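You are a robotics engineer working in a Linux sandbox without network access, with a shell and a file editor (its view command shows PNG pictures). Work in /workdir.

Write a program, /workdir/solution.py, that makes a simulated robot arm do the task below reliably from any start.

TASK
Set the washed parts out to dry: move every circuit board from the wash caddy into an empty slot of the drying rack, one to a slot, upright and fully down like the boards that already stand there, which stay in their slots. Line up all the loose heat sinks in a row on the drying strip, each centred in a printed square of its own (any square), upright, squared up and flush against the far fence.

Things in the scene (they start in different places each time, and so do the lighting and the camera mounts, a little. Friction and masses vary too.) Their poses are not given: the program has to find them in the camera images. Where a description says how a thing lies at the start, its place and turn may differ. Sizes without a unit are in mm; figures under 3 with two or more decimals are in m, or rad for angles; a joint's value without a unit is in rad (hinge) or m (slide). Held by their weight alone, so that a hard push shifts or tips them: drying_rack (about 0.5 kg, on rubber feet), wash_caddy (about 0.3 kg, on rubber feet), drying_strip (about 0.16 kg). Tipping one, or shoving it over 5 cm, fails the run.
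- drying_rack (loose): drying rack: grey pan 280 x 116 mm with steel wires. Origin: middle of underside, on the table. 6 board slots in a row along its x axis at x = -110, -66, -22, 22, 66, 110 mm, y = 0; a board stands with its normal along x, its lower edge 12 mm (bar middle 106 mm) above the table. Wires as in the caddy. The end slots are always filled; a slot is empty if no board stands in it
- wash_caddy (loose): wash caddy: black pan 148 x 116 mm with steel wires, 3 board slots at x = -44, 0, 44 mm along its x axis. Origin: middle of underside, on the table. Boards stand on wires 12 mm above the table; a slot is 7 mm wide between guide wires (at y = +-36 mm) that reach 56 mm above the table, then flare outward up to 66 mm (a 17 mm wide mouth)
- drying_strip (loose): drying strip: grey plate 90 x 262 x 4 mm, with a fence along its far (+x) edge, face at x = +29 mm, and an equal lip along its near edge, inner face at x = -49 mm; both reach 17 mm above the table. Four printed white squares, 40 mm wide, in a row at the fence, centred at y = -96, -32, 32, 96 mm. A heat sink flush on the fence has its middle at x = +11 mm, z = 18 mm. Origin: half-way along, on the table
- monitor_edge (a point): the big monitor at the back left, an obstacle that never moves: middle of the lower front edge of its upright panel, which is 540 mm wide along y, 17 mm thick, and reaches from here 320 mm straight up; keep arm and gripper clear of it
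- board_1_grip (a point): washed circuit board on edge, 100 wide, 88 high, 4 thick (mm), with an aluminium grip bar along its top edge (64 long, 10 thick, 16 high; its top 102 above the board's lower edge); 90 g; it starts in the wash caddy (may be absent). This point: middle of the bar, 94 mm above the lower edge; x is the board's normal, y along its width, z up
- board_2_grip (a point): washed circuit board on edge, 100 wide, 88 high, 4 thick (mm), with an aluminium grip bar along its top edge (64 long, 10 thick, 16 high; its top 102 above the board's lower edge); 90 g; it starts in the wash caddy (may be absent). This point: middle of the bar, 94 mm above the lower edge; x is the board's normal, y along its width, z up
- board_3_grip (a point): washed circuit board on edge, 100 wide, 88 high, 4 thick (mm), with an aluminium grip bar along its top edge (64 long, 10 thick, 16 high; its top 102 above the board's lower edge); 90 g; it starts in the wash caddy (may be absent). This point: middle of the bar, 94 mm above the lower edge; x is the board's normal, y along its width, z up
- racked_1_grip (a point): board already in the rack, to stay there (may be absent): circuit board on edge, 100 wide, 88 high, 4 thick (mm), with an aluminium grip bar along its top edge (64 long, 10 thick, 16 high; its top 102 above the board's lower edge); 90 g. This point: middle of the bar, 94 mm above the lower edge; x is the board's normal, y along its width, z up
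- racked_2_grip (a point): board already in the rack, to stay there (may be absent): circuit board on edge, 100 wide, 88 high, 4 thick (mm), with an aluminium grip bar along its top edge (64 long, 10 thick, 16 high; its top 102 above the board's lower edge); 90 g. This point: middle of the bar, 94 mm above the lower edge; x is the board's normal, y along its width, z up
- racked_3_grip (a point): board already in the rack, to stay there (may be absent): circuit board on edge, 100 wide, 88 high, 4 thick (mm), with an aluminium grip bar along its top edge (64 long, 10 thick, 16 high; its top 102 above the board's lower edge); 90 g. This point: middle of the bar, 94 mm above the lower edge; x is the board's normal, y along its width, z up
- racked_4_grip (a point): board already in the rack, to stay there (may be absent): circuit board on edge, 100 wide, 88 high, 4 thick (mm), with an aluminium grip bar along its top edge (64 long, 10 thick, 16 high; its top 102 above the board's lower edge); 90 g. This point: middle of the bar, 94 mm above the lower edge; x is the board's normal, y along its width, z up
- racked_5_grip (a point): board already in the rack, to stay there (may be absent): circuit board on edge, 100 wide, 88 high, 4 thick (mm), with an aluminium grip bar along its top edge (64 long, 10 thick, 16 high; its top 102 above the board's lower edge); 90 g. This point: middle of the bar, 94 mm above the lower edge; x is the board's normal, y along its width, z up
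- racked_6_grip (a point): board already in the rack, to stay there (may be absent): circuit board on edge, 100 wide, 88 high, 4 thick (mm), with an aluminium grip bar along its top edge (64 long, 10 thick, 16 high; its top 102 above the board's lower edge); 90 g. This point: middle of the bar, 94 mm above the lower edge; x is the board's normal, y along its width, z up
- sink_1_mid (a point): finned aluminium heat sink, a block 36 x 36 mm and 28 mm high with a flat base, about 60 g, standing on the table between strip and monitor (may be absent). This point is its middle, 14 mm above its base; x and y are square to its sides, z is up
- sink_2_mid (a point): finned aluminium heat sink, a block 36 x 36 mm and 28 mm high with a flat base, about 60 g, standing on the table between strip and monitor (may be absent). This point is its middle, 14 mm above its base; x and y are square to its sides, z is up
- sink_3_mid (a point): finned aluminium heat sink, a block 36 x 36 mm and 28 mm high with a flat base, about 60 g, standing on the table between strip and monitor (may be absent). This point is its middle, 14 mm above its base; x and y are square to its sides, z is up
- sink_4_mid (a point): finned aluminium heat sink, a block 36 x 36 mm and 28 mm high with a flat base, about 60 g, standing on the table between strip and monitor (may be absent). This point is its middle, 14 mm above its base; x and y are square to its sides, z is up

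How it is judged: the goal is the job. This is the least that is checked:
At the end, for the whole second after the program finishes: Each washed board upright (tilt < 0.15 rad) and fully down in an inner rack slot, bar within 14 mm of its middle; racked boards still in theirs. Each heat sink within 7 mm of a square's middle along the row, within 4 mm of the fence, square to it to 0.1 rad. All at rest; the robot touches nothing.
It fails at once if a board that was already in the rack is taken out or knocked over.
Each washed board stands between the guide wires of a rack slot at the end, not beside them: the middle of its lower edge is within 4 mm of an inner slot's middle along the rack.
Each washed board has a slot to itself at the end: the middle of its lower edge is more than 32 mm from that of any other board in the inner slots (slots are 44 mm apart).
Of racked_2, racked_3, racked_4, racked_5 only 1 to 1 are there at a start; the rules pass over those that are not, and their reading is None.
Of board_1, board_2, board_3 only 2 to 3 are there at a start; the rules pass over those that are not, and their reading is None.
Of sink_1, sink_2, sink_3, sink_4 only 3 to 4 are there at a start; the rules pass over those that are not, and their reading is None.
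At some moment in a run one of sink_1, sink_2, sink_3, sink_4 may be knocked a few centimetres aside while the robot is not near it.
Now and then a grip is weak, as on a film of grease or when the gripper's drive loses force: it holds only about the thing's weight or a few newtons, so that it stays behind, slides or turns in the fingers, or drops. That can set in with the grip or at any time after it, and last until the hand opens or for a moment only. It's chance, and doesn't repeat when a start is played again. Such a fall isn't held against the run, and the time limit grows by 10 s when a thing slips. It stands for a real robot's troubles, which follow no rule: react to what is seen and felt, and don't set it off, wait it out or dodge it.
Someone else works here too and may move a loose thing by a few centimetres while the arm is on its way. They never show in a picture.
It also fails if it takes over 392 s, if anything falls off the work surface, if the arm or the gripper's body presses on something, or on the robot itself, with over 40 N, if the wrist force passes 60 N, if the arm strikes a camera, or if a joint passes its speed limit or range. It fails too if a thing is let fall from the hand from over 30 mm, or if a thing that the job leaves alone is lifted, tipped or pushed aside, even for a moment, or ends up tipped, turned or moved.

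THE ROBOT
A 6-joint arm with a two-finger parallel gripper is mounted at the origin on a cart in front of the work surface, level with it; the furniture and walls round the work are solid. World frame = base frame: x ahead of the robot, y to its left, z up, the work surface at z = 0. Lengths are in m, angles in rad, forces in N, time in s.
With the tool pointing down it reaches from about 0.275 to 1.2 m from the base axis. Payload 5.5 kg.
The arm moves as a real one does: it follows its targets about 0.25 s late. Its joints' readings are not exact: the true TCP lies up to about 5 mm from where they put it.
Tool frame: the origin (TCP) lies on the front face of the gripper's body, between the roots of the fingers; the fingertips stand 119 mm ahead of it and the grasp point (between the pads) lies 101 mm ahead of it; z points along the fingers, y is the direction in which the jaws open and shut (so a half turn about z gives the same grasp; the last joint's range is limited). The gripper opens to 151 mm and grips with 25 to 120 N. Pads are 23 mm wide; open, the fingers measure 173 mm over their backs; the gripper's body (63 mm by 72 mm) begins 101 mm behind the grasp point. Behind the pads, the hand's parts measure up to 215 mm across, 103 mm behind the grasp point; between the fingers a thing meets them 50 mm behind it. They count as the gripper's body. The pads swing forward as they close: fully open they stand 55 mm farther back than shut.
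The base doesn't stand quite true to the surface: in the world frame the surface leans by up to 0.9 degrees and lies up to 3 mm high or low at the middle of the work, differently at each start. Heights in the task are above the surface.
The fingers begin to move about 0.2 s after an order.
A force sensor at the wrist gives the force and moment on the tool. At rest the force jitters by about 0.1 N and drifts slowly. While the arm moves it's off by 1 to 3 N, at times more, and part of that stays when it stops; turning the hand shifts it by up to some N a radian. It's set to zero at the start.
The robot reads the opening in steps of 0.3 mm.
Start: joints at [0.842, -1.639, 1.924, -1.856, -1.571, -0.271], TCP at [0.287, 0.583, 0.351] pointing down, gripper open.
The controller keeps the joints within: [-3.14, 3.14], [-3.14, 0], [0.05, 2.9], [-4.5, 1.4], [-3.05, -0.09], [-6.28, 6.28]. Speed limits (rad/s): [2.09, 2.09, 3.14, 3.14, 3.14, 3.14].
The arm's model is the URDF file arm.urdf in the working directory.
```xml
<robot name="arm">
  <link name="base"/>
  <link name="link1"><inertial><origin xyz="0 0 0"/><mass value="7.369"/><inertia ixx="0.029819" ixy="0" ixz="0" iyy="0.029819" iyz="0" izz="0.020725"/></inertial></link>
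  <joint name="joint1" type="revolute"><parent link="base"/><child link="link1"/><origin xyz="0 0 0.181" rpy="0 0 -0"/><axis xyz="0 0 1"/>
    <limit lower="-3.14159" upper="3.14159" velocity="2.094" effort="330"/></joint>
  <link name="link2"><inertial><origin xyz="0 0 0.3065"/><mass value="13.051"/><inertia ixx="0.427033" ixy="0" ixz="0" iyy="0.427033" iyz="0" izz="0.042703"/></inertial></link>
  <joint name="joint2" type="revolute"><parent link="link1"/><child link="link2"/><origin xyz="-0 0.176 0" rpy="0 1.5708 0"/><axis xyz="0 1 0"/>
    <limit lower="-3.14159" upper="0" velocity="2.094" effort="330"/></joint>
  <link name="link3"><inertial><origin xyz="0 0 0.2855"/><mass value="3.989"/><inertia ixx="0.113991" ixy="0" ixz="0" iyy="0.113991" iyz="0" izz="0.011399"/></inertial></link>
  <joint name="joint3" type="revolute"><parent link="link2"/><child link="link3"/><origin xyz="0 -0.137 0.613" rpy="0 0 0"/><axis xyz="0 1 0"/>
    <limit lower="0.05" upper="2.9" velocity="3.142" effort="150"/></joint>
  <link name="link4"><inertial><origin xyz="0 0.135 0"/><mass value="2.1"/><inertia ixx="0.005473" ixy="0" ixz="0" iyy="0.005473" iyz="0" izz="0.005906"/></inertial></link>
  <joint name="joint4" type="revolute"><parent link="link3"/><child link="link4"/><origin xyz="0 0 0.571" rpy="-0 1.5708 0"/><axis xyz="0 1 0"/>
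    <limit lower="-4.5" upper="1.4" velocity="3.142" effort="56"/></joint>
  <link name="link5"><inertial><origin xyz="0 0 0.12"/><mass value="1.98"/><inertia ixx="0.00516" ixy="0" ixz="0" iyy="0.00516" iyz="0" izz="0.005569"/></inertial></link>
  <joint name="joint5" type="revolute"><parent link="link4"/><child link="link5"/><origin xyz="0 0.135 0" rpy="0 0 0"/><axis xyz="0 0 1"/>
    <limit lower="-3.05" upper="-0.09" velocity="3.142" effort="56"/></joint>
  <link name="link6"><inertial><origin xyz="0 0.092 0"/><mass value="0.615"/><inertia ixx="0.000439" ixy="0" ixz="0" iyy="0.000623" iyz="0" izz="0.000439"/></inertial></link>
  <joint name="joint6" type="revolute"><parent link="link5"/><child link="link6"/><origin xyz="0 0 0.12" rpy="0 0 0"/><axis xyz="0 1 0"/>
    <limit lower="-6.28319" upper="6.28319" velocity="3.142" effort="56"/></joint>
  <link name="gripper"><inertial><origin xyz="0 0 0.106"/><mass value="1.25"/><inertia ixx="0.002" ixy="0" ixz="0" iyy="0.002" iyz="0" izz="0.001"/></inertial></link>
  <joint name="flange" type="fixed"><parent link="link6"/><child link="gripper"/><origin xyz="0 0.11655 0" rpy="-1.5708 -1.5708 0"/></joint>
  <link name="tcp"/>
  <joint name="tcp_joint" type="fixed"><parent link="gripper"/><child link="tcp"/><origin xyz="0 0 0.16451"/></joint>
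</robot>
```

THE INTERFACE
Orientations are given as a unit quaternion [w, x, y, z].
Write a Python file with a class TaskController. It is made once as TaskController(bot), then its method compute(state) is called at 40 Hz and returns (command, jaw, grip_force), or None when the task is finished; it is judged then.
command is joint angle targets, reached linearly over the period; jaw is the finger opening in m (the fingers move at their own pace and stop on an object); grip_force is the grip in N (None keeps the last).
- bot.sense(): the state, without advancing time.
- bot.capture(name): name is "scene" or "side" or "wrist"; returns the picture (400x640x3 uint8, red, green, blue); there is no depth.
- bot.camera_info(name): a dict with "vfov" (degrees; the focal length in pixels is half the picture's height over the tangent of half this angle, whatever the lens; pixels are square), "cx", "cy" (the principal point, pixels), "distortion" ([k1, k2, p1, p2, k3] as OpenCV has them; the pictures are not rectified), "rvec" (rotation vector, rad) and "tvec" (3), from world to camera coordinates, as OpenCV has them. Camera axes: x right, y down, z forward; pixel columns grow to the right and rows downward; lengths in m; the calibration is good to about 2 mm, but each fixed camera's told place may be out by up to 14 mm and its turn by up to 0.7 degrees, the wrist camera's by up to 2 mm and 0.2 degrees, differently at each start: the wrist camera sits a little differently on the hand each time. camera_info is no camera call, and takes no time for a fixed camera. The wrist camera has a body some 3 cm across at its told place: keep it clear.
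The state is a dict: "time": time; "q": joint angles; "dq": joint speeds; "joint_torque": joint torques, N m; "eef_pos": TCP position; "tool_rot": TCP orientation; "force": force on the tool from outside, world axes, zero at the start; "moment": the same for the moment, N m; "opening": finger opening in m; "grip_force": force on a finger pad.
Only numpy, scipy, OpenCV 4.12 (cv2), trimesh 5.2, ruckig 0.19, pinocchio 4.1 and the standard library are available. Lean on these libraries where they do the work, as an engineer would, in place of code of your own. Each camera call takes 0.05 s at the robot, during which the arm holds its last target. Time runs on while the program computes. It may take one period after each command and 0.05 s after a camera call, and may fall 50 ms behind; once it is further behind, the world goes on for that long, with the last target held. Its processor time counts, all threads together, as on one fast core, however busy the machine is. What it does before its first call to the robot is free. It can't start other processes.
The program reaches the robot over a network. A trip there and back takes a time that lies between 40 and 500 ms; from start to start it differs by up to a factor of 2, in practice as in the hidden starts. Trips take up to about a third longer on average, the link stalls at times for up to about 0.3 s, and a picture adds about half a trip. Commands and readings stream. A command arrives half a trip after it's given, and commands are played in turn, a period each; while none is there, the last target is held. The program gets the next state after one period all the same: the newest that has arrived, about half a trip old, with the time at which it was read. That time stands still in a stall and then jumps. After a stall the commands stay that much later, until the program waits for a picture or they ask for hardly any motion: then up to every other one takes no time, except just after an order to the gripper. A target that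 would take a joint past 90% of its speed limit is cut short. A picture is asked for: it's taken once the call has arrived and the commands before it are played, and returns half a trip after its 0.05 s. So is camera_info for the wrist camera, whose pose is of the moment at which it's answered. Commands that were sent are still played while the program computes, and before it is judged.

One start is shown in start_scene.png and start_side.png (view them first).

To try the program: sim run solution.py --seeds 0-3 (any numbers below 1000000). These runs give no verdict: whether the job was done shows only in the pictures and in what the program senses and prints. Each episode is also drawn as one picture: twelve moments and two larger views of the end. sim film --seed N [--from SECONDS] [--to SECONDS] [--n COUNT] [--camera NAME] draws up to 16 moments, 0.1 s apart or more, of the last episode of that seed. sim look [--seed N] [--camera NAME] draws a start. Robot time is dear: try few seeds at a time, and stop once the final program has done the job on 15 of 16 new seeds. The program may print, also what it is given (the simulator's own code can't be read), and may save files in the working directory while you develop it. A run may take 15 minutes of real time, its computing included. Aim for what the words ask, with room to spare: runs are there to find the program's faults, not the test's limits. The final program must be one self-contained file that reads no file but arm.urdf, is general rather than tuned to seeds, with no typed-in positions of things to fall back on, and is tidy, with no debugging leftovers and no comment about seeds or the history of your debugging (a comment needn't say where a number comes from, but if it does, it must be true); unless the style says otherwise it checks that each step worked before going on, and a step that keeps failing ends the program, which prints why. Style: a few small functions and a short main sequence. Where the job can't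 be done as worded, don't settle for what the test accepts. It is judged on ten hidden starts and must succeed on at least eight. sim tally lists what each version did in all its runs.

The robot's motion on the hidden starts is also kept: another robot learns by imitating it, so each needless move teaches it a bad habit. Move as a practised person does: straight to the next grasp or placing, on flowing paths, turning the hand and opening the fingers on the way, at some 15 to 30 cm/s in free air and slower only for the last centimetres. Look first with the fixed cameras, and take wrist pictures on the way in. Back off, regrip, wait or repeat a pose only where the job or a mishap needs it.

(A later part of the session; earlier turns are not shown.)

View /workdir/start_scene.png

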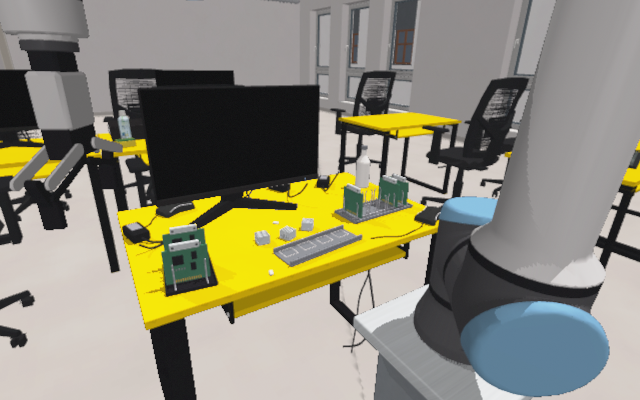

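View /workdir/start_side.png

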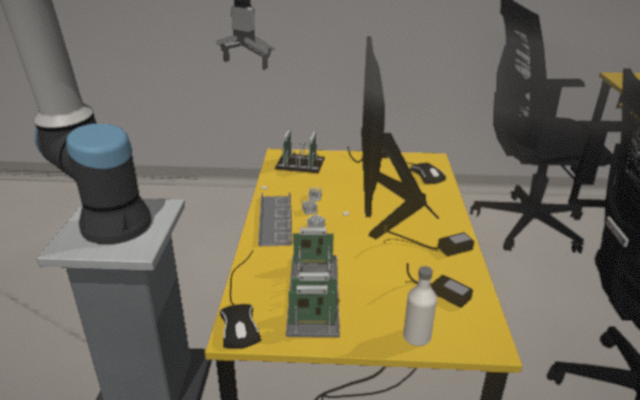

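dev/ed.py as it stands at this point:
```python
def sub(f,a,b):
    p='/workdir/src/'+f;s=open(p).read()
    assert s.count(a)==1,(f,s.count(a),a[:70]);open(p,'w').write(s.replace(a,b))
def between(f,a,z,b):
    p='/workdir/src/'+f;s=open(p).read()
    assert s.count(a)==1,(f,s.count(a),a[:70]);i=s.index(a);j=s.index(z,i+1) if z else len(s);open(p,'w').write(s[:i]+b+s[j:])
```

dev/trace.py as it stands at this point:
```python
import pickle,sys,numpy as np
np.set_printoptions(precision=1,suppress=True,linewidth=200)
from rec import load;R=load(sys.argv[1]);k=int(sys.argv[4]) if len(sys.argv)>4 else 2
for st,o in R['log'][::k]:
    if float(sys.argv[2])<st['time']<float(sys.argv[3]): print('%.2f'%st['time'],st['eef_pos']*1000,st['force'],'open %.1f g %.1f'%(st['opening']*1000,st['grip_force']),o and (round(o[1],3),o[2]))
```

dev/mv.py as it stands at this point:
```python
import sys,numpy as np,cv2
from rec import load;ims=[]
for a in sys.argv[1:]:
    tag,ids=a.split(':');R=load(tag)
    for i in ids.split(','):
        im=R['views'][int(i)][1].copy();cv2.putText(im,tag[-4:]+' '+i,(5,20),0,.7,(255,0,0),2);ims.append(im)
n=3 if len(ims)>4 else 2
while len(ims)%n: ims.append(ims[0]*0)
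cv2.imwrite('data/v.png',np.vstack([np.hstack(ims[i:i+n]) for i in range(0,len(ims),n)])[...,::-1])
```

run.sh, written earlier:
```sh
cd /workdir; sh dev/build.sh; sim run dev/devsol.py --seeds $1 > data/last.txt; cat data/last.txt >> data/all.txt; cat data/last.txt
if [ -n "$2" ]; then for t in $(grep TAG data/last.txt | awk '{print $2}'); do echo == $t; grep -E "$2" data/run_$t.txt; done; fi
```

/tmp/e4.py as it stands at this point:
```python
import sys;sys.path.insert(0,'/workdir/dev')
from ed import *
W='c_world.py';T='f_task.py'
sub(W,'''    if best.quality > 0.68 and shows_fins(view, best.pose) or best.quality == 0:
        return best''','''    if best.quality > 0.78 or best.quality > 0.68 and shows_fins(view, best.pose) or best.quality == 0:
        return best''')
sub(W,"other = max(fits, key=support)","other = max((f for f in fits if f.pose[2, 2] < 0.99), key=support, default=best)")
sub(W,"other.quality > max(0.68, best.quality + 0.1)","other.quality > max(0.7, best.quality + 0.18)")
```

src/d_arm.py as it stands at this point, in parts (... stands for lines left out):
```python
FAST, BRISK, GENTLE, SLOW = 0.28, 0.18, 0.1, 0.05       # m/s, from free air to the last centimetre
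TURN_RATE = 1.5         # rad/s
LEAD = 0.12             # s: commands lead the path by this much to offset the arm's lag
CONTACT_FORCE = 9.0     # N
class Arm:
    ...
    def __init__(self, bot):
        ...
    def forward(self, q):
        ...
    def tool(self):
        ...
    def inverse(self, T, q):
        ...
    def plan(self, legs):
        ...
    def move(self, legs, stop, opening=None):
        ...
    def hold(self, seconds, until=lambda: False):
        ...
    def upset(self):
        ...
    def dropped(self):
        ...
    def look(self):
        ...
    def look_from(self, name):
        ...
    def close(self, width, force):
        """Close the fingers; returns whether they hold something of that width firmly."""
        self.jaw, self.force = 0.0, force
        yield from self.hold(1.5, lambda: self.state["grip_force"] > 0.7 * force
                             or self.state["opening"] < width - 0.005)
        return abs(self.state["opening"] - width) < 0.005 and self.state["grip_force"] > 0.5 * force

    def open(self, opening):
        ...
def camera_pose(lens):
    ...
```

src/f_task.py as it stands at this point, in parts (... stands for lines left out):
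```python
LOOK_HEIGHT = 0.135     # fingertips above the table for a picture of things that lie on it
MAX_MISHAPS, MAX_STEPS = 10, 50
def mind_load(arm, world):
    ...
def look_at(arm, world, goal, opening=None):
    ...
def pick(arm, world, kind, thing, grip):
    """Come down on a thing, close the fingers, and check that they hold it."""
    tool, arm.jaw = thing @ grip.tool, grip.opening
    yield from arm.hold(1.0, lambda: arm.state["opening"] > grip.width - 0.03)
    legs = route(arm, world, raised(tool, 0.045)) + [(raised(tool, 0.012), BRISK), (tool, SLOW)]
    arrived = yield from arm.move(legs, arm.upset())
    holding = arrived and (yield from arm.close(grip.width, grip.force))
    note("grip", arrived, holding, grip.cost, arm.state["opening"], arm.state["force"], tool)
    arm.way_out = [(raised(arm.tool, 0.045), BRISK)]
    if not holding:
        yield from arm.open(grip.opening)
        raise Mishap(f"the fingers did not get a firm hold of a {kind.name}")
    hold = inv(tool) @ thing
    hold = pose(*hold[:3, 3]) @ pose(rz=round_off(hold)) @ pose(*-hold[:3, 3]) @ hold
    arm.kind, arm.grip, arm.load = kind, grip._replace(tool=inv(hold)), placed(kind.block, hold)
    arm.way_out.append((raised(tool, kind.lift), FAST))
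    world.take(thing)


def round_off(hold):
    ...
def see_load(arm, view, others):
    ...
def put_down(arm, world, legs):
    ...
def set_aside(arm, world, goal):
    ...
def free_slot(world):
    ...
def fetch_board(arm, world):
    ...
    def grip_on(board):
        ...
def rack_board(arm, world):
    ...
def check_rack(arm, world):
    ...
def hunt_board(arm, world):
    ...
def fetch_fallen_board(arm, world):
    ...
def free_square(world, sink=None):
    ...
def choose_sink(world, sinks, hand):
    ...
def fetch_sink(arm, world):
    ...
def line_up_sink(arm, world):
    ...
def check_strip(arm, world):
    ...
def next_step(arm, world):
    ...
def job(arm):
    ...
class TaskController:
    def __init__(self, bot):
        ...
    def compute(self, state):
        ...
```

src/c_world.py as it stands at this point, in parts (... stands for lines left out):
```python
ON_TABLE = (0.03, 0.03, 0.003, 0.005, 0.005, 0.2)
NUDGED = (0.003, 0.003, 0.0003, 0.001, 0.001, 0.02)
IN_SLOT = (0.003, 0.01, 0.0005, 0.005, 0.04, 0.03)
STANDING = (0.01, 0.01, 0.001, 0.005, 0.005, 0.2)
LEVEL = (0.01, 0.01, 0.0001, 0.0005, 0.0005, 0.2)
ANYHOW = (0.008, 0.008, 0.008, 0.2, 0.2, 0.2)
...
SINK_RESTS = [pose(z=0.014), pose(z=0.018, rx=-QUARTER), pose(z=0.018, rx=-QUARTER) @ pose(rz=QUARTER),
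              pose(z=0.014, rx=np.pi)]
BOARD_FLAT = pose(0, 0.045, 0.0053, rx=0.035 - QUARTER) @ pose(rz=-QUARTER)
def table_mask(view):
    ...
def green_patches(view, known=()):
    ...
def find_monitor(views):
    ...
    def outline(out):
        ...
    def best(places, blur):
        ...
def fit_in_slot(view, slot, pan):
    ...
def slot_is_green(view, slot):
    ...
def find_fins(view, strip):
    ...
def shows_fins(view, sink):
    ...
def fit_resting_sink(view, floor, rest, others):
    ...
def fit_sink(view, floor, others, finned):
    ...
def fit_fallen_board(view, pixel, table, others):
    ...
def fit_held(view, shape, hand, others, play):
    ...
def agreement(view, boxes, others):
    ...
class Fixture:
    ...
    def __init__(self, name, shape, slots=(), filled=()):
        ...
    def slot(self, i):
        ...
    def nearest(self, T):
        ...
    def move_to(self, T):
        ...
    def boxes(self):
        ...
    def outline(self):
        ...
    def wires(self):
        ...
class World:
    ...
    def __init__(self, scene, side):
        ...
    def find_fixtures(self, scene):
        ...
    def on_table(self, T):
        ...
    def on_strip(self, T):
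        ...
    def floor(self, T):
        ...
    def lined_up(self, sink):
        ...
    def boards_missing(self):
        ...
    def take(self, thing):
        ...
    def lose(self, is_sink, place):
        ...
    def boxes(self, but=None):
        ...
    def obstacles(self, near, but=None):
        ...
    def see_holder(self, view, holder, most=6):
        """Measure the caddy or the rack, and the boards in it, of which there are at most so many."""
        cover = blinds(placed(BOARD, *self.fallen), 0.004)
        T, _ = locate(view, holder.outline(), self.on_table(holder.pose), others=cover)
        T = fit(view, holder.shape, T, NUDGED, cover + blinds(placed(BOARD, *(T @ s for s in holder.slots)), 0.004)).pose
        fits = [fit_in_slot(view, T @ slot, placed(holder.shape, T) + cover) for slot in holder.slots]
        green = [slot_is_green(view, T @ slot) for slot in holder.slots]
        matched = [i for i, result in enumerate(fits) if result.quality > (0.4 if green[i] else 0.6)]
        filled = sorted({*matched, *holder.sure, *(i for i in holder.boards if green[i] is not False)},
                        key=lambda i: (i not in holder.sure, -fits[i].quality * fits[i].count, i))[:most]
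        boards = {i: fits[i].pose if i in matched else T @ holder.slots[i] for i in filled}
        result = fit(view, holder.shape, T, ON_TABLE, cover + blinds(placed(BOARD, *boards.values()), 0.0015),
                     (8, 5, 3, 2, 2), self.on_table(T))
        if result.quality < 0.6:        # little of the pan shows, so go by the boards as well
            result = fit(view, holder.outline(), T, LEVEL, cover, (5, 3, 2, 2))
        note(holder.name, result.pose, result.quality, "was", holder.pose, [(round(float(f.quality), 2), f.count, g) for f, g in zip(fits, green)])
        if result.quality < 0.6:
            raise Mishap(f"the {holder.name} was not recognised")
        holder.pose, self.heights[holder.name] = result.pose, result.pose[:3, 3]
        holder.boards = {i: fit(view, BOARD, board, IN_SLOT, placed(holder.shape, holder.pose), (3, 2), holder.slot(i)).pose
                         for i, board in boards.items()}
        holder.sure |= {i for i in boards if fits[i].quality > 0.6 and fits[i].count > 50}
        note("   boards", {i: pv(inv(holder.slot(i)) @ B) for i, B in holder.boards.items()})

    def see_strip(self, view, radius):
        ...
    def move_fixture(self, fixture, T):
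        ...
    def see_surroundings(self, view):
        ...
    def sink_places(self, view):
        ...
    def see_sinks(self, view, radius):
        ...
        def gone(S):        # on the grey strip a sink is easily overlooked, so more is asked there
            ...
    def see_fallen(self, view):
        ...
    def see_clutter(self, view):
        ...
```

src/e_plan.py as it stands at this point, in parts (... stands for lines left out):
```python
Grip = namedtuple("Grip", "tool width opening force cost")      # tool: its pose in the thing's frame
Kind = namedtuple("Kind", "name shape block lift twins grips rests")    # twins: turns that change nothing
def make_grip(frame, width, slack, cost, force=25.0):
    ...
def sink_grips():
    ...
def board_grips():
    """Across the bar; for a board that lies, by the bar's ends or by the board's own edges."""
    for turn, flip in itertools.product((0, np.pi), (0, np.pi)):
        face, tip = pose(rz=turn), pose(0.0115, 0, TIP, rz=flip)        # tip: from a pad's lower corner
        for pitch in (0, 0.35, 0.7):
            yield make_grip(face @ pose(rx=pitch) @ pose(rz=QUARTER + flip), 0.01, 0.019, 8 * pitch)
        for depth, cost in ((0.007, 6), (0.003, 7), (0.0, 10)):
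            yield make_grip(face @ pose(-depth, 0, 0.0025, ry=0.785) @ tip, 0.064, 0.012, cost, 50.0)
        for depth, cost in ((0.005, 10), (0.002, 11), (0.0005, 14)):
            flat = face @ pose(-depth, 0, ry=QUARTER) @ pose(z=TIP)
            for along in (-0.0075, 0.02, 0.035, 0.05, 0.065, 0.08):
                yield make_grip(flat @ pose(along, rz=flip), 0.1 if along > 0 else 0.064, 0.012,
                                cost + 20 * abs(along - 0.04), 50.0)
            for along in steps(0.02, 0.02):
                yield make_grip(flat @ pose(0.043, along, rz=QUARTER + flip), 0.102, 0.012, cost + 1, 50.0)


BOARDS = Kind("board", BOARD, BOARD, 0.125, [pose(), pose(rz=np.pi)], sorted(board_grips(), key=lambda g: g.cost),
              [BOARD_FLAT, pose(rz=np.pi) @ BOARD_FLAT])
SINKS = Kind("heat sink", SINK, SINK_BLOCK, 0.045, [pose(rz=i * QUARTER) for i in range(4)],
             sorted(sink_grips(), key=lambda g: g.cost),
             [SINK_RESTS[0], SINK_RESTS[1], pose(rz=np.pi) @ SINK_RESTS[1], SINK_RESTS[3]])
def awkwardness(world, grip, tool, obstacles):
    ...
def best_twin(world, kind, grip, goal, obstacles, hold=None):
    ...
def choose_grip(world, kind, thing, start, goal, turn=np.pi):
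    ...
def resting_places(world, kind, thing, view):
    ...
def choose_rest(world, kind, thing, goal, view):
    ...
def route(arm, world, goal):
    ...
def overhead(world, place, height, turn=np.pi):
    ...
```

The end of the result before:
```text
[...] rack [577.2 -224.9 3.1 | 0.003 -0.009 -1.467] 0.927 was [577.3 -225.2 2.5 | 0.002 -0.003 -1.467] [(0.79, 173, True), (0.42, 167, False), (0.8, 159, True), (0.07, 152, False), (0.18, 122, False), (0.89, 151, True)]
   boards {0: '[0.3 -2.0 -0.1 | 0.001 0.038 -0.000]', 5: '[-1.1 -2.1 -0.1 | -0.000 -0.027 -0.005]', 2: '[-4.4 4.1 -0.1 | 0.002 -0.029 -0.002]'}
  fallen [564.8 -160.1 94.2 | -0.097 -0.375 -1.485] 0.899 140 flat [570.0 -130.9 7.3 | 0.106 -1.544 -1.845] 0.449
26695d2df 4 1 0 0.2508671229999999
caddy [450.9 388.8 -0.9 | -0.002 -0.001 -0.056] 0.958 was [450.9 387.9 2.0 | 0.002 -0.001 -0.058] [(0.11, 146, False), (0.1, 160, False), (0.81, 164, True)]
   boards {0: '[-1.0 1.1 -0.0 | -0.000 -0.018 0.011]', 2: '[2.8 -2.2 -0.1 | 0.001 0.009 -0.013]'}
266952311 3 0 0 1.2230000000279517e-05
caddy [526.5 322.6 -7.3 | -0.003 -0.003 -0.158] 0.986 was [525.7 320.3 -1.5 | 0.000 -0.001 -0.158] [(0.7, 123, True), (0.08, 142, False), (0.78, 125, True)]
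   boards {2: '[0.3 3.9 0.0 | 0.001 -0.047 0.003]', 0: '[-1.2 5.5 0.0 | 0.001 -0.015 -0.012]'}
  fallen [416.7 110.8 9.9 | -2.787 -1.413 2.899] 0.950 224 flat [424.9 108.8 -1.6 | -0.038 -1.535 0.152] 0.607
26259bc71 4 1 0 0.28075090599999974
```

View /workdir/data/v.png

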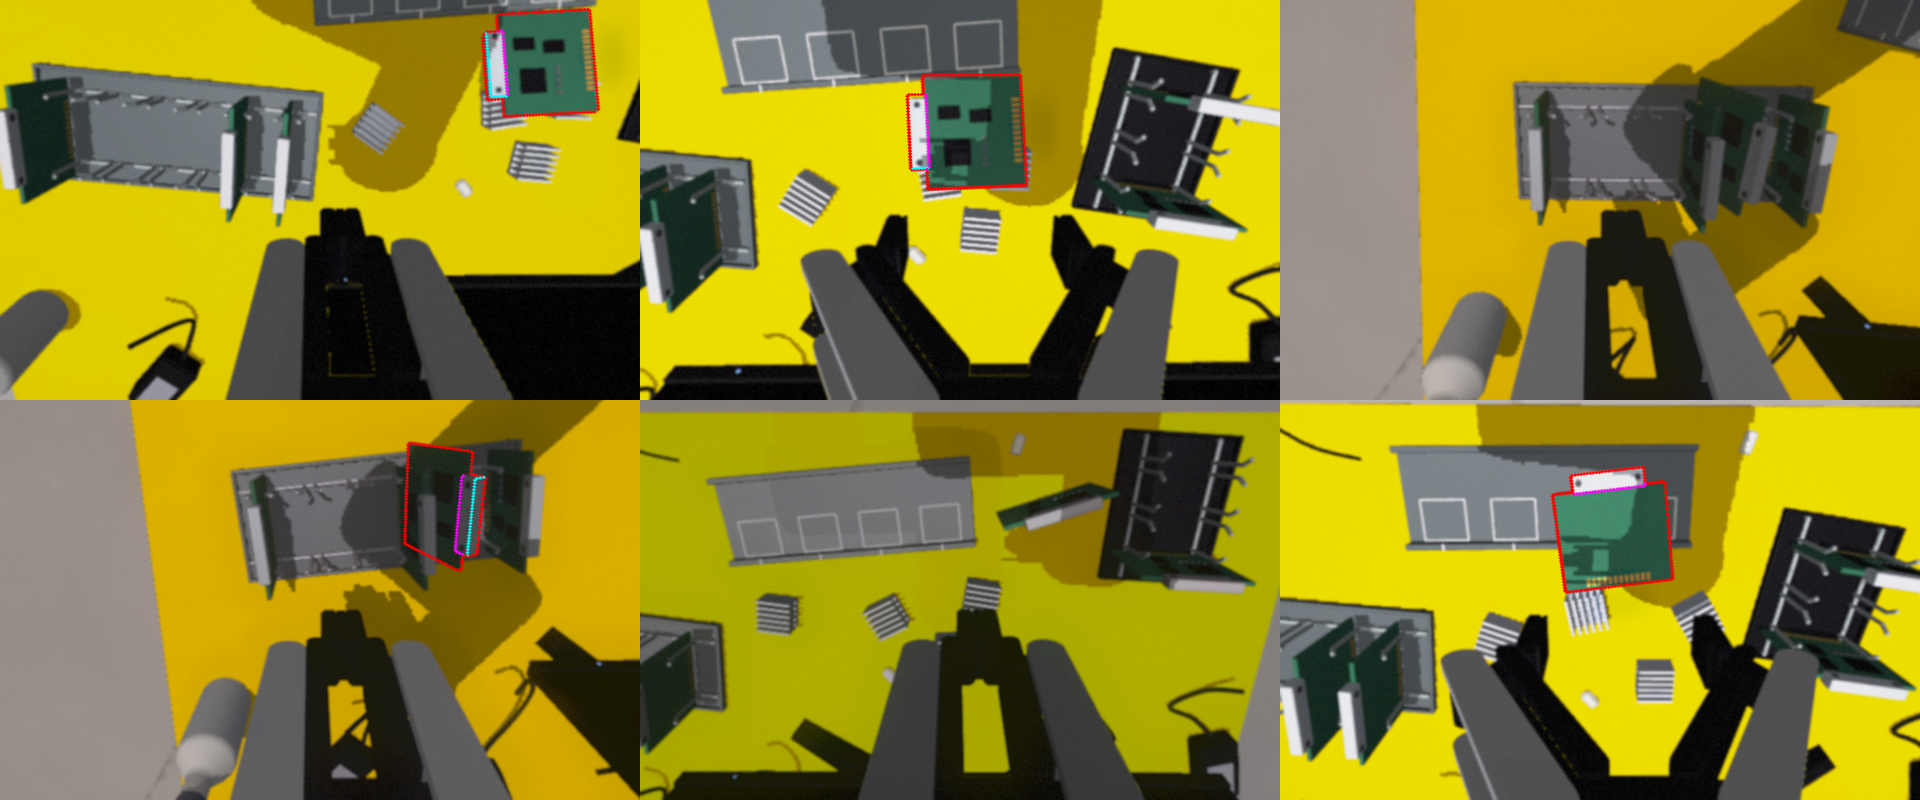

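```bash
cd /workdir; cat > /tmp/e9.py <<'E'
import sys;sys.path.insert(0,'/workdir/dev')
from ed import *
P='e_plan.py';T='f_task.py';A='d_arm.py';W='c_world.py'
sub(A,'''        self.jaw, self.force = 0.0, force
''','''        touch = self.upset()
        while width > 0.05 and self.jaw > width - 0.006:    # wide pads swing far forward: give way to what they meet
            self.jaw -= 0.012 * DT
            if touch():
                self.q = self.command = self.inverse(raised(self.tool, 0.008 * DT), self.q)
            yield
        self.jaw, self.force = 0.0, force
''')
sub(T,"    hold = inv(tool) @ thing\n","    hold = inv(arm.tool) @ thing\n")
sub(T,'''    yield from arm.hold(1.0, lambda: arm.state["opening"] > grip.width - 0.03)
''','''    yield from arm.hold(1.0, lambda: arm.state["opening"] > grip.width - 0.045)
''')
sub(W,'''        result = fit(view, holder.shape, T, ON_TABLE, cover + blinds(placed(BOARD, *boards.values()), 0.0015),
                     (8, 5, 3, 2, 2), self.on_table(T))''','''        freedom = ON_TABLE if apart(view.hand[0].pose, T) < 0.11 else LEVEL     # a slanting view misjudges height
        result = fit(view, holder.shape, T, freedom, cover + blinds(placed(BOARD, *boards.values()), 0.0015),
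                     (8, 5, 3, 2, 2), self.on_table(T))''')
sub(P,'''        for pitch in (0, 0.35, 0.7):
            yield make_grip(face @ pose(rx=pitch) @ pose(rz=QUARTER + flip), 0.01, 0.019, 8 * pitch)''','''        for pitch, (slack, height, cost) in itertools.product((0, 0.35, 0.7), ((0.019, 0, 0), (0.009, 0.012, 2))):
            yield make_grip(face @ pose(z=height, rx=pitch) @ pose(rz=QUARTER + flip), 0.01, slack, cost + 8 * pitch)''')
E
python /tmp/e9.py; echo "('board',0.9,2.9)" > dev/drop.txt; sh dev/run.sh 16-19 'STEP .*(hunt|fallen)|MISH|Trace|Error|fallen|grip True .* [1-9]+[0-9]* 0\.|False' | cut -c1-200 | grep -v 'rack \[\|caddy \[\|sink False'
```

```text
seed 16: ran (82.31 s, 4.57 s of it while the program computed)
  peaks (forces smoothed over 0.04 s; joint_speed as a share of its limit): {'wrist_N': 13.15, 'joint_speed': 0.5}; upsets: ['drying_strip was moved 20 mm at 7.3 s']
  printed:
    TAG 26919a823
    drop at 6.627044211374413
    7.6 s: a board slipped out of the fingers
    Done: 6 boards in the rack, 3 heat sinks in line.
seed 17: ran (102.07 s, 7.36 s of it while the program computed)
  peaks (forces smoothed over 0.04 s; joint_speed as a share of its limit): {'wrist_N': 8.2, 'joint_speed': 0.63}; upsets: ['sink_3 knocked at 41.4 s']
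  printed:
    TAG 269207a41
    drop at 6.411715102623004
    7.4 s: a board slipped out of the fingers
    72.9 s: there is no room to take a heat sink to a square
    Done: 6 boards in the rack, 4 heat sinks in line.
seed 18: ran (81.83 s, 5.43 s of it while the program computed)
  peaks (forces smoothed over 0.04 s; joint_speed as a share of its limit): {'wrist_N': 6.26, 'joint_speed': 0.42}; upsets: ['sink_1 was moved 35 mm at 3.3 s', 'sink_2 knocked at 8.0 s']
  printed:
    TAG 269194c93
    drop at 7.691977095566547
    8.6 s: a board slipped out of the fingers
    11.6 s: the fallen board is not where it was
    63.7 s: a heat sink slipped out of the fingers
    Done: 6 boards in the rack, 4 heat sinks in line.
seed 19: stopped at 69.65 s: the force at the wrist passed 60 N (69.65 s, 4.22 s of it while the program computed)
  peaks (forces smoothed over 0.04 s; joint_speed as a share of its limit): {'wrist_N': 61.7, 'joint_speed': 0.66}; upsets: ['sink_4 knocked at 15.8 s']
  printed:
    TAG 2692057a2
    drop at 6.609450438098589
    7.5 s: a board slipped out of the fingers
seed 16 drawn, picture: /workdir/pics/film_48_16.png
seed 17 drawn, picture: /workdir/pics/film_48_17.png
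seed 18 drawn, picture: /workdir/pics/film_48_18.png
seed 19 drawn, picture: /workdir/pics/film_48_19.png
4 run
== 26919a823
   7.6 MISHAP a board slipped out of the fingers
   7.6 STEP hunt_board
   8.8   fallen [435.7 130.1 12.6 | -2.396 -1.433 3.141] 1.000 194 flat [435.8 130.1 7.1 | -0.018 -1.537 0.754] 0.710
   8.8 STEP fetch_fallen_board
  10.6   fallen [436.0 130.1 14.7 | -2.453 -1.457 -3.084] 0.994 217 flat [436.1 130.1 6.4 | 0.015 -1.536 0.735] 0.682
  15.0 grip True True 12 0.100 [-0.566  1.213 11.288] [456.3 158.6 116.4 | 3.054 0.072 2.314]
  17.8 STEP fetch_fallen_board
  19.1   fallen [429.9 -95.2 27.0 | 0.865 -1.507 0.346] 0.996 250 flat [430.9 -96.1 6.6 | 0.001 -1.535 1.212] 0.689
  24.0 grip True True 6 0.062 [-0.476  3.321  3.085] [408.9 -162.6 110.4 | 3.076 0.744 -1.976]
== 269207a41
   7.4 MISHAP a board slipped out of the fingers
   7.4 STEP hunt_board
   8.7   fallen [401.3 159.4 6.3 | -2.412 -1.395 2.539] 0.976 123 flat [402.3 160.1 9.2 | -0.009 -1.536 0.158] 0.795
   8.7 STEP fetch_fallen_board
  10.5   fallen [401.6 158.2 12.6 | -2.172 -1.396 2.297] 0.886 243 flat [401.2 158.1 10.4 | 0.016 -1.537 0.100] 0.720
  17.9 STEP fetch_fallen_board
  19.8   fallen [457.0 -109.3 18.6 | -1.259 -1.436 2.836] 0.989 220 flat [457.7 -109.9 9.7 | -0.023 -1.537 1.598] 0.687
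  24.8 grip True True 6 0.062 [-0.837 -0.249  3.895] [447.0 -179.8 101.4 | 2.968 -0.737 1.696]
  72.5 MISHAP there is no room to take a heat sink to a square
  85.1 grip True True 5 0.035 [ 0.809 -0.504  5.261] [482.9 150.4 135.5 | -3.133 0.203 2.707]
  91.5 strip [447.4 28.4 0.2 | 0.007 -0.001 0.047] 0.999 ['[11.0 -31.9 17.9 | 0.000 -0.000 1.570]True', '[10.9 -96.3 17.9 | 0.000 -0.000 1.567]True', '[11.1 32.0 17.9 | 0.000 -0.000 1.575]True', '[7.3
== 269194c93
   8.6 MISHAP a board slipped out of the fingers
   8.6 STEP hunt_board
   9.5   fallen [604.1 -159.1 27.1 | 2.760 -1.354 1.814] 0.561 107 flat [605.6 -158.4 9.0 | 0.019 -1.539 -1.715] 1.000
   9.5 STEP fetch_fallen_board
  11.3   fallen [564.9 -213.3 117.0 | -0.275 -0.088 -1.085] 0.474 147 flat [582.7 -187.2 9.1 | 0.052 -1.538 -2.118] 0.062
  11.3 MISHAP the fallen board is not where it was
  11.3 STEP hunt_board
  13.1   fallen [624.1 -189.7 87.9 | -0.432 -0.468 -1.487] 0.000 0 flat [627.5 -185.6 9.3 | 0.065 -1.538 -2.217] 0.113
  13.1   fallen [591.5 -219.4 109.0 | -0.068 0.027 -1.092] 0.739 132 flat [642.8 -212.1 9.5 | 0.094 -1.535 2.915] 0.451
  13.1 STEP fetch_fallen_board
  15.1   fallen [592.5 -218.4 104.6 | -0.070 0.002 -1.094] 0.969 138 flat [641.8 -208.1 9.4 | 0.095 -1.536 -2.886] 0.152
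  17.4 grip True True 2 0.008 [-0.408  1.769  9.354] [599.6 -215.0 217.2 | 3.139 -0.070 -2.665]
  63.7 MISHAP a heat sink slipped out of the fingers
  74.8 grip True True 4 0.035 [ 3.224 -0.978  1.572] [599.9 211.3 124.9 | -3.139 0.361 -2.979]
== 2692057a2
   7.5 MISHAP a board slipped out of the fingers
   7.5 STEP hunt_board
   8.7   fallen [457.3 55.7 20.5 | 0.272 -1.364 -0.019] 0.882 158 flat [455.2 56.9 6.8 | 0.050 -1.536 0.191] 0.637
   8.7 STEP fetch_fallen_board
  10.5   fallen [458.0 55.5 21.3 | 0.276 -1.368 -0.026] 0.873 221 flat [458.8 56.8 7.1 | 0.014 -1.536 0.229] 0.688
  17.4 STEP fetch_fallen_board
  19.3   fallen [428.8 -84.7 17.8 | 0.949 -1.554 0.582] 0.994 222 flat [429.9 -85.4 6.9 | -0.037 -1.536 1.568] 0.651
  24.1 grip True True 6 0.062 [-0.3   -0.816  1.967] [427.0 -157.7 99.0 | -3.123 -0.776 1.517]
```

```bash
cd /workdir; F='rises|CPU|look lag|around'; grep -vE "$F" data/run_2692057a2.txt | awk '$1>57' | cut -c1-280; python dev/trace.py 2692057a2 67 70 5; echo; grep -vE "$F|route" data/run_269207a41.txt | awk '$1>70' | cut -c1-250; python dev/mv.py 2692057a2:-3,-2,-1 269207a41:16,17,18,19,20,21,22,23,24
```

View /workdir/data/v.png

```text
  57.9 put True [-0.755 -0.113 -0.518] 0.035 25.773
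  58.4 STEP fetch_sink
  58.4 route 0.000 0.021
  59.9 VIEW 14
  59.9   fins 0.75429165 17 -96 1.571
  59.9   fins 0.6871123 10 -34 1.571
  59.9   sink False [582.4 157.7 15.1 | -0.008 -0.002 0.942] 0.996 236
  59.9   sinks [582.4 157.7 15.1 | -0.008 -0.002 0.942] [502.2 201.7 14.6 | -0.003 -0.001 1.575] [454.3 -27.7 15.5 | -0.004 -0.002 1.554] [455.4 36.3 16.6 | -0.007 -0.004 1.554]
  59.9 route 0.000 0.024
  62.1 grip True True 0 0.035 [ 2.459 -0.24   2.949] [581.6 158.0 123.6 | 3.140 0.008 2.513]
  62.1 STEP line_up_sink
  62.1 route 0.000 0.027
  63.5 VIEW 15
  63.5   held [0.6 -0.7 -0.0 | -0.000 -0.001 0.001]0.99 [0.0 -0.6 1.1 | -0.000 -0.001 0.001]0.99 [0.5 -0.7 -0.1 | -0.000 -0.016 0.001]0.99
  63.5   fins 0.8365775 11 -32 1.571
  63.5   fins 0.83247083 11 -96 1.571
  63.5   fins 0.5601622 40 135 1.571
  63.5   sink True [495.5 204.3 14.2 | -0.004 -0.003 1.581] 0.752 271
  63.5   sinks [495.5 204.3 14.2 | -0.004 -0.003 1.581] [455.1 -28.1 15.2 | -0.003 0.001 1.558] [456.0 35.9 16.2 | -0.005 -0.001 1.557]
  63.5 strip [445.6 68.2 -0.9 | 0.006 -0.006 -0.014] 0.951 []
  65.4 put True [-0.854 -0.347 -1.025] 0.035 26.027
  65.8 STEP fetch_sink
  65.8 route 0.000 0.022
  67.2 VIEW 16
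  67.2   fins 0.7870034 11 -34 1.571
  67.2   fins 0.7568611 11 30 1.571
  67.2   fins 0.67448467 11 -88 1.571
  67.2   fins 0.39321288 34 134 1.571
  67.2      other 0.648 [505.5 203.3 3.7 | -0.398 0.018 1.576] 0.761 175
  67.2   sink True [490.0 203.6 14.3 | -0.003 -0.003 1.579] 0.648 227
  67.2   sinks [490.0 203.6 14.3 | -0.003 -0.003 1.579] [454.9 -28.2 15.1 | -0.003 0.001 1.555] [456.0 35.8 16.1 | -0.005 -0.001 1.554] [457.1 99.8 17.3 | -0.006 -0.006 1.554]
  67.2 route 0.000 0.030
67.08 [491.4 191.3 244.1] [-1.4  0.5  0.9] open 49.9 g 0.0 (0.05, 25.0)
67.70 [495.5 204.3 254.3] [-0.7 -0.8 -0.2] open 49.9 g 0.0 (0.05, 25.0)
67.82 [495.5 204.3 254.3] [-0.7 -0.6 -0.2] open 49.9 g 0.0 (0.05, 25.0)
67.96 [495.5 204.3 254.3] [-0.9 -0.6  0. ] open 49.9 g 0.0 (0.05, 25.0)
68.08 [495.5 204.2 253.8] [-0.5 -0.9 -0.2] open 49.9 g 0.0 (0.05, 25.0)
68.20 [495.4 204.2 251.4] [-0.3 -0.3  0.6] open 49.9 g 0.0 (0.05, 25.0)
68.33 [495.  204.2 245.8] [-0.5 -0.7 -0.5] open 49.9 g 0.0 (0.05, 25.0)
68.45 [494.4 204.  237.8] [-0.8  0.1 -0.1] open 49.9 g 0.0 (0.05, 25.0)
68.58 [493.6 203.9 228.3] [-0.4  0.6 -0.4] open 49.9 g 0.0 (0.05, 25.0)
68.71 [492.9 203.8 219.3] [-0.2 -0.   0.3] open 49.9 g 0.0 (0.05, 25.0)
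68.83 [492.2 203.7 210.4] [-0.3 -0.5 -0.4] open 49.9 g 0.0 (0.05, 25.0)
68.96 [491.5 203.6 201.4] [ 0.4 -0.   0.1] open 49.9 g 0.0 (0.05, 25.0)
69.08 [490.9 203.5 192.9] [-0.1  0.8  0. ] open 49.9 g 0.0 (0.05, 25.0)
69.21 [490.4 203.4 181.4] [-0.5  0.6  0.8] open 49.9 g 0.0 (0.05, 25.0)
69.32 [490.1 203.3 169.2] [ 0.4 -0.1 -0.1] open 49.9 g 0.0 (0.05, 25.0)
69.44 [489.9 203.3 154.5] [-0.1  0.3 -0.1] open 49.9 g 0.0 (0.05, 25.0)

  70.6 put True [-0.701 -1.533 -0.578] 0.035 26.200
  71.0 STEP fetch_sink
  72.5 VIEW 16
  72.5   fins 0.7173226 11 -34 1.571
  72.5   fins 0.6169205 11 -97 1.571
  72.5   fins 0.44196373 40 114 1.047
  72.5      other 0.671 [504.9 139.5 10.2 | -0.407 0.046 1.122] 0.801 190
  72.5   sink True [491.7 145.4 17.0 | 0.002 -0.007 1.138] 0.671 222
  72.5   sinks [491.7 145.4 17.0 | 0.002 -0.007 1.138] [555.5 249.6 17.7 | -0.002 -0.007 1.467] [462.9 -66.4 17.7 | -0.001 -0.008 1.615] [460.3 -2.4 19.3 | -0.003 -0.010 1.615]
  72.5 MISHAP there is no room to take a heat sink to a square
  72.5 STEP fetch_sink
  75.2 VIEW 17
  75.2   sink False [504.1 139.5 17.4 | -0.006 -0.007 1.137] 0.984 263
  75.2   sink False [556.1 248.9 18.7 | -0.006 -0.007 1.478] 1.000 232
  75.2   sinks [504.1 139.5 17.4 | -0.006 -0.007 1.137] [556.1 248.9 18.7 | -0.006 -0.007 1.478] [463.4 -67.4 17.7 | -0.001 -0.008 1.617] [460.6 -3.5 19.3 | -0.003 -0.010 1.616]
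  77.5 grip True True 0 0.035 [ 2.247 -1.758  3.255] [555.3 248.2 127.2 | 3.135 0.006 3.049]
  77.5 STEP line_up_sink
  79.1 VIEW 18
  79.1   held [0.3 0.0 -0.0 | -0.000 -0.001 0.000]1.00 [0.0 0.1 0.7 | -0.000 -0.001 0.000]1.00 [0.7 0.0 -0.8 | -0.000 -0.014 0.000]1.00
  79.1   fins 0.8431722 11 -33 1.571
  79.1   fins 0.83216214 11 -96 1.571
  79.1   sinks [504.1 139.5 17.4 | -0.006 -0.007 1.137] [463.2 -66.6 17.2 | -0.000 -0.004 1.617] [460.3 -2.6 18.5 | -0.002 -0.006 1.617]
  79.1 strip [448.0 29.1 1.6 | 0.010 -0.003 0.046] 0.962 []
  81.1 put True [-0.382 -1.591 -0.411] 0.035 26.163
  81.6 STEP fetch_sink
  82.9 VIEW 19
  82.9   fins 0.7493089 11 31 1.571
  82.9   fins 0.74607694 11 -34 1.571
  82.9   fins 0.6261268 11 -96 1.571
  82.9   fins 0.41357213 40 114 1.047
  82.9      other 0.686 [504.3 139.4 18.5 | -0.553 0.008 1.135] 0.924 233
  82.9   sink True [504.3 139.4 18.5 | -0.553 0.008 1.135] 0.924 233
  82.9   sinks [504.3 139.4 18.5 | -0.553 0.008 1.135] [462.8 -66.4 17.3 | 0.000 -0.004 1.616] [460.1 -2.5 18.6 | -0.002 -0.006 1.615] [457.4 61.5 20.0 | -0.003 -0.010 1.614]
  85.1 grip True True 5 0.035 [ 0.809 -0.504  5.261] [482.9 150.4 135.5 | -3.133 0.203 2.707]
  85.1 STEP line_up_sink
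  87.2 VIEW 20
  87.2   held [-1.9 -1.2 -0.0 | -0.002 -0.011 0.011]0.43 [-0.0 -1.1 -3.7 | -0.000 -0.000 -0.000]0.46 [-9.1 0.0 5.5 | -0.001 0.524 0.001]1.00
  87.2   fins 0.6129349 11 -97 1.571
  87.2   fins 0.5912117 17 -33 1.571
  87.2   fins 0.42894074 10 31 1.571
  87.2   sinks [463.8 -67.0 17.8 | 0.002 -0.000 1.619] [460.9 -3.0 18.9 | -0.000 -0.003 1.619] [458.0 61.0 20.2 | -0.002 -0.006 1.618]
  87.2 strip [448.5 28.7 1.9 | 0.005 -0.003 0.047] 0.989 []
  89.7 put True [-0.576 -1.652 -0.89 ] 0.035 26.269
  90.2 STEP check_strip
  91.5 VIEW 21
  91.5   fins 0.8213669 11 -31 1.571
  91.5   fins 0.8065993 11 -97 1.571
  91.5   fins 0.80502635 11 28 1.571
  91.5   fins 0.72953683 7 96 1.676
  91.5   sink True [459.8 -3.0 17.9 | -0.001 -0.007 1.616] 0.943 211
  91.5   sink True [462.8 -67.3 17.5 | -0.001 -0.007 1.614] 0.860 232
  91.5   sink True [456.9 60.8 18.4 | -0.001 -0.007 1.622] 0.817 222
  91.5   sink True [450.3 121.3 18.8 | -0.002 -0.007 1.767] 0.870 218
  91.5   sinks [459.8 -3.0 17.9 | -0.001 -0.007 1.616] [462.8 -67.3 17.5 | -0.001 -0.007 1.614] [456.9 60.8 18.4 | -0.001 -0.007 1.622] [450.3 121.3 18.8 | -0.002 -0.007 1.767]
  91.5 strip [447.4 28.4 0.2 | 0.007 -0.001 0.047] 0.999 ['[11.0 -31.9 17.9 | 0.000 -0.000 1.570]True', '[10.9 -96.3 17.9 | 0.000 -0.000 1.567]True', '[11.1 32.0 17.9 | 0.000 -0.000 1.575]True', '[7.3 92.8 17.9 | 0.000 -0.000 1.720]False']
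  91.5 STEP fetch_sink
  93.1 VIEW 22
  93.1   fins 0.84055614 11 33 1.571
  93.1   fins 0.8387096 11 -33 1.571
  93.1   fins 0.8041887 11 -95 1.571
  93.1   fins 0.76795864 7 93 1.676
  93.1   sink True [450.9 122.2 19.1 | -0.002 -0.006 1.768] 0.888 218
  93.1   sinks [450.9 122.2 19.1 | -0.002 -0.006 1.768] [460.8 -3.3 18.2 | -0.001 -0.007 1.616] [463.7 -67.6 17.8 | -0.001 -0.007 1.613] [457.9 60.5 18.6 | -0.001 -0.007 1.621]
  95.3 grip True True 0 0.035 [ 3.082 -1.839  3.881] [450.8 121.5 127.5 | 3.135 0.002 -2.944]
  95.3 STEP line_up_sink
  96.3 VIEW 23
  96.3   held [0.0 0.3 -0.0 | -0.001 -0.001 0.001]1.00 [0.0 0.3 -0.1 | -0.001 -0.001 0.001]1.00 [0.8 0.1 -1.9 | -0.001 -0.021 0.001]1.00
  96.3   fins 0.8280153 11 32 1.571
  96.3   fins 0.8219209 11 -33 1.571
  96.3   fins 0.5844758 11 -86 1.571
  96.3   sinks [460.4 -2.3 17.9 | -0.003 -0.008 1.614] [463.2 -66.7 17.4 | -0.003 -0.008 1.612] [457.6 61.4 18.4 | -0.003 -0.007 1.620]
  96.3 strip [448.1 29.0 2.5 | 0.005 -0.003 0.045] 0.965 []
  98.2 put True [-0.653 -2.162 -0.943] 0.035 25.693
  98.7 STEP check_strip
 100.1 VIEW 24
 100.1   fins 0.8508845 11 -31 1.571
 100.1   fins 0.83369136 11 -97 1.571
 100.1   fins 0.8190406 11 29 1.571
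 100.1   fins 0.7365613 11 97 1.571
 100.1   sink True [460.0 -3.3 18.0 | 0.000 -0.006 1.623] 0.940 207
 100.1   sink True [462.9 -67.4 17.6 | 0.000 -0.006 1.617] 0.887 232
 100.1   sink True [457.1 60.9 18.4 | 0.000 -0.006 1.620] 0.880 222
 100.1   sink True [453.5 125.1 18.8 | 0.000 -0.006 1.596] 0.886 237
 100.1   sinks [460.0 -3.3 18.0 | 0.000 -0.006 1.623] [462.9 -67.4 17.6 | 0.000 -0.006 1.617] [457.1 60.9 18.4 | 0.000 -0.006 1.620] [453.5 125.1 18.8 | 0.000 -0.006 1.596]
 100.1 strip [447.4 28.5 0.2 | 0.006 0.000 0.046] 1.000 ['[11.1 -32.2 18.0 | -0.000 -0.001 1.577]True', '[11.0 -96.4 17.9 | -0.000 -0.001 1.571]True', '[11.1 32.1 18.0 | -0.000 -0.001 1.574]True', '[10.5 96.3 18.1 | 0.000 -0.001 1.550]True']
```

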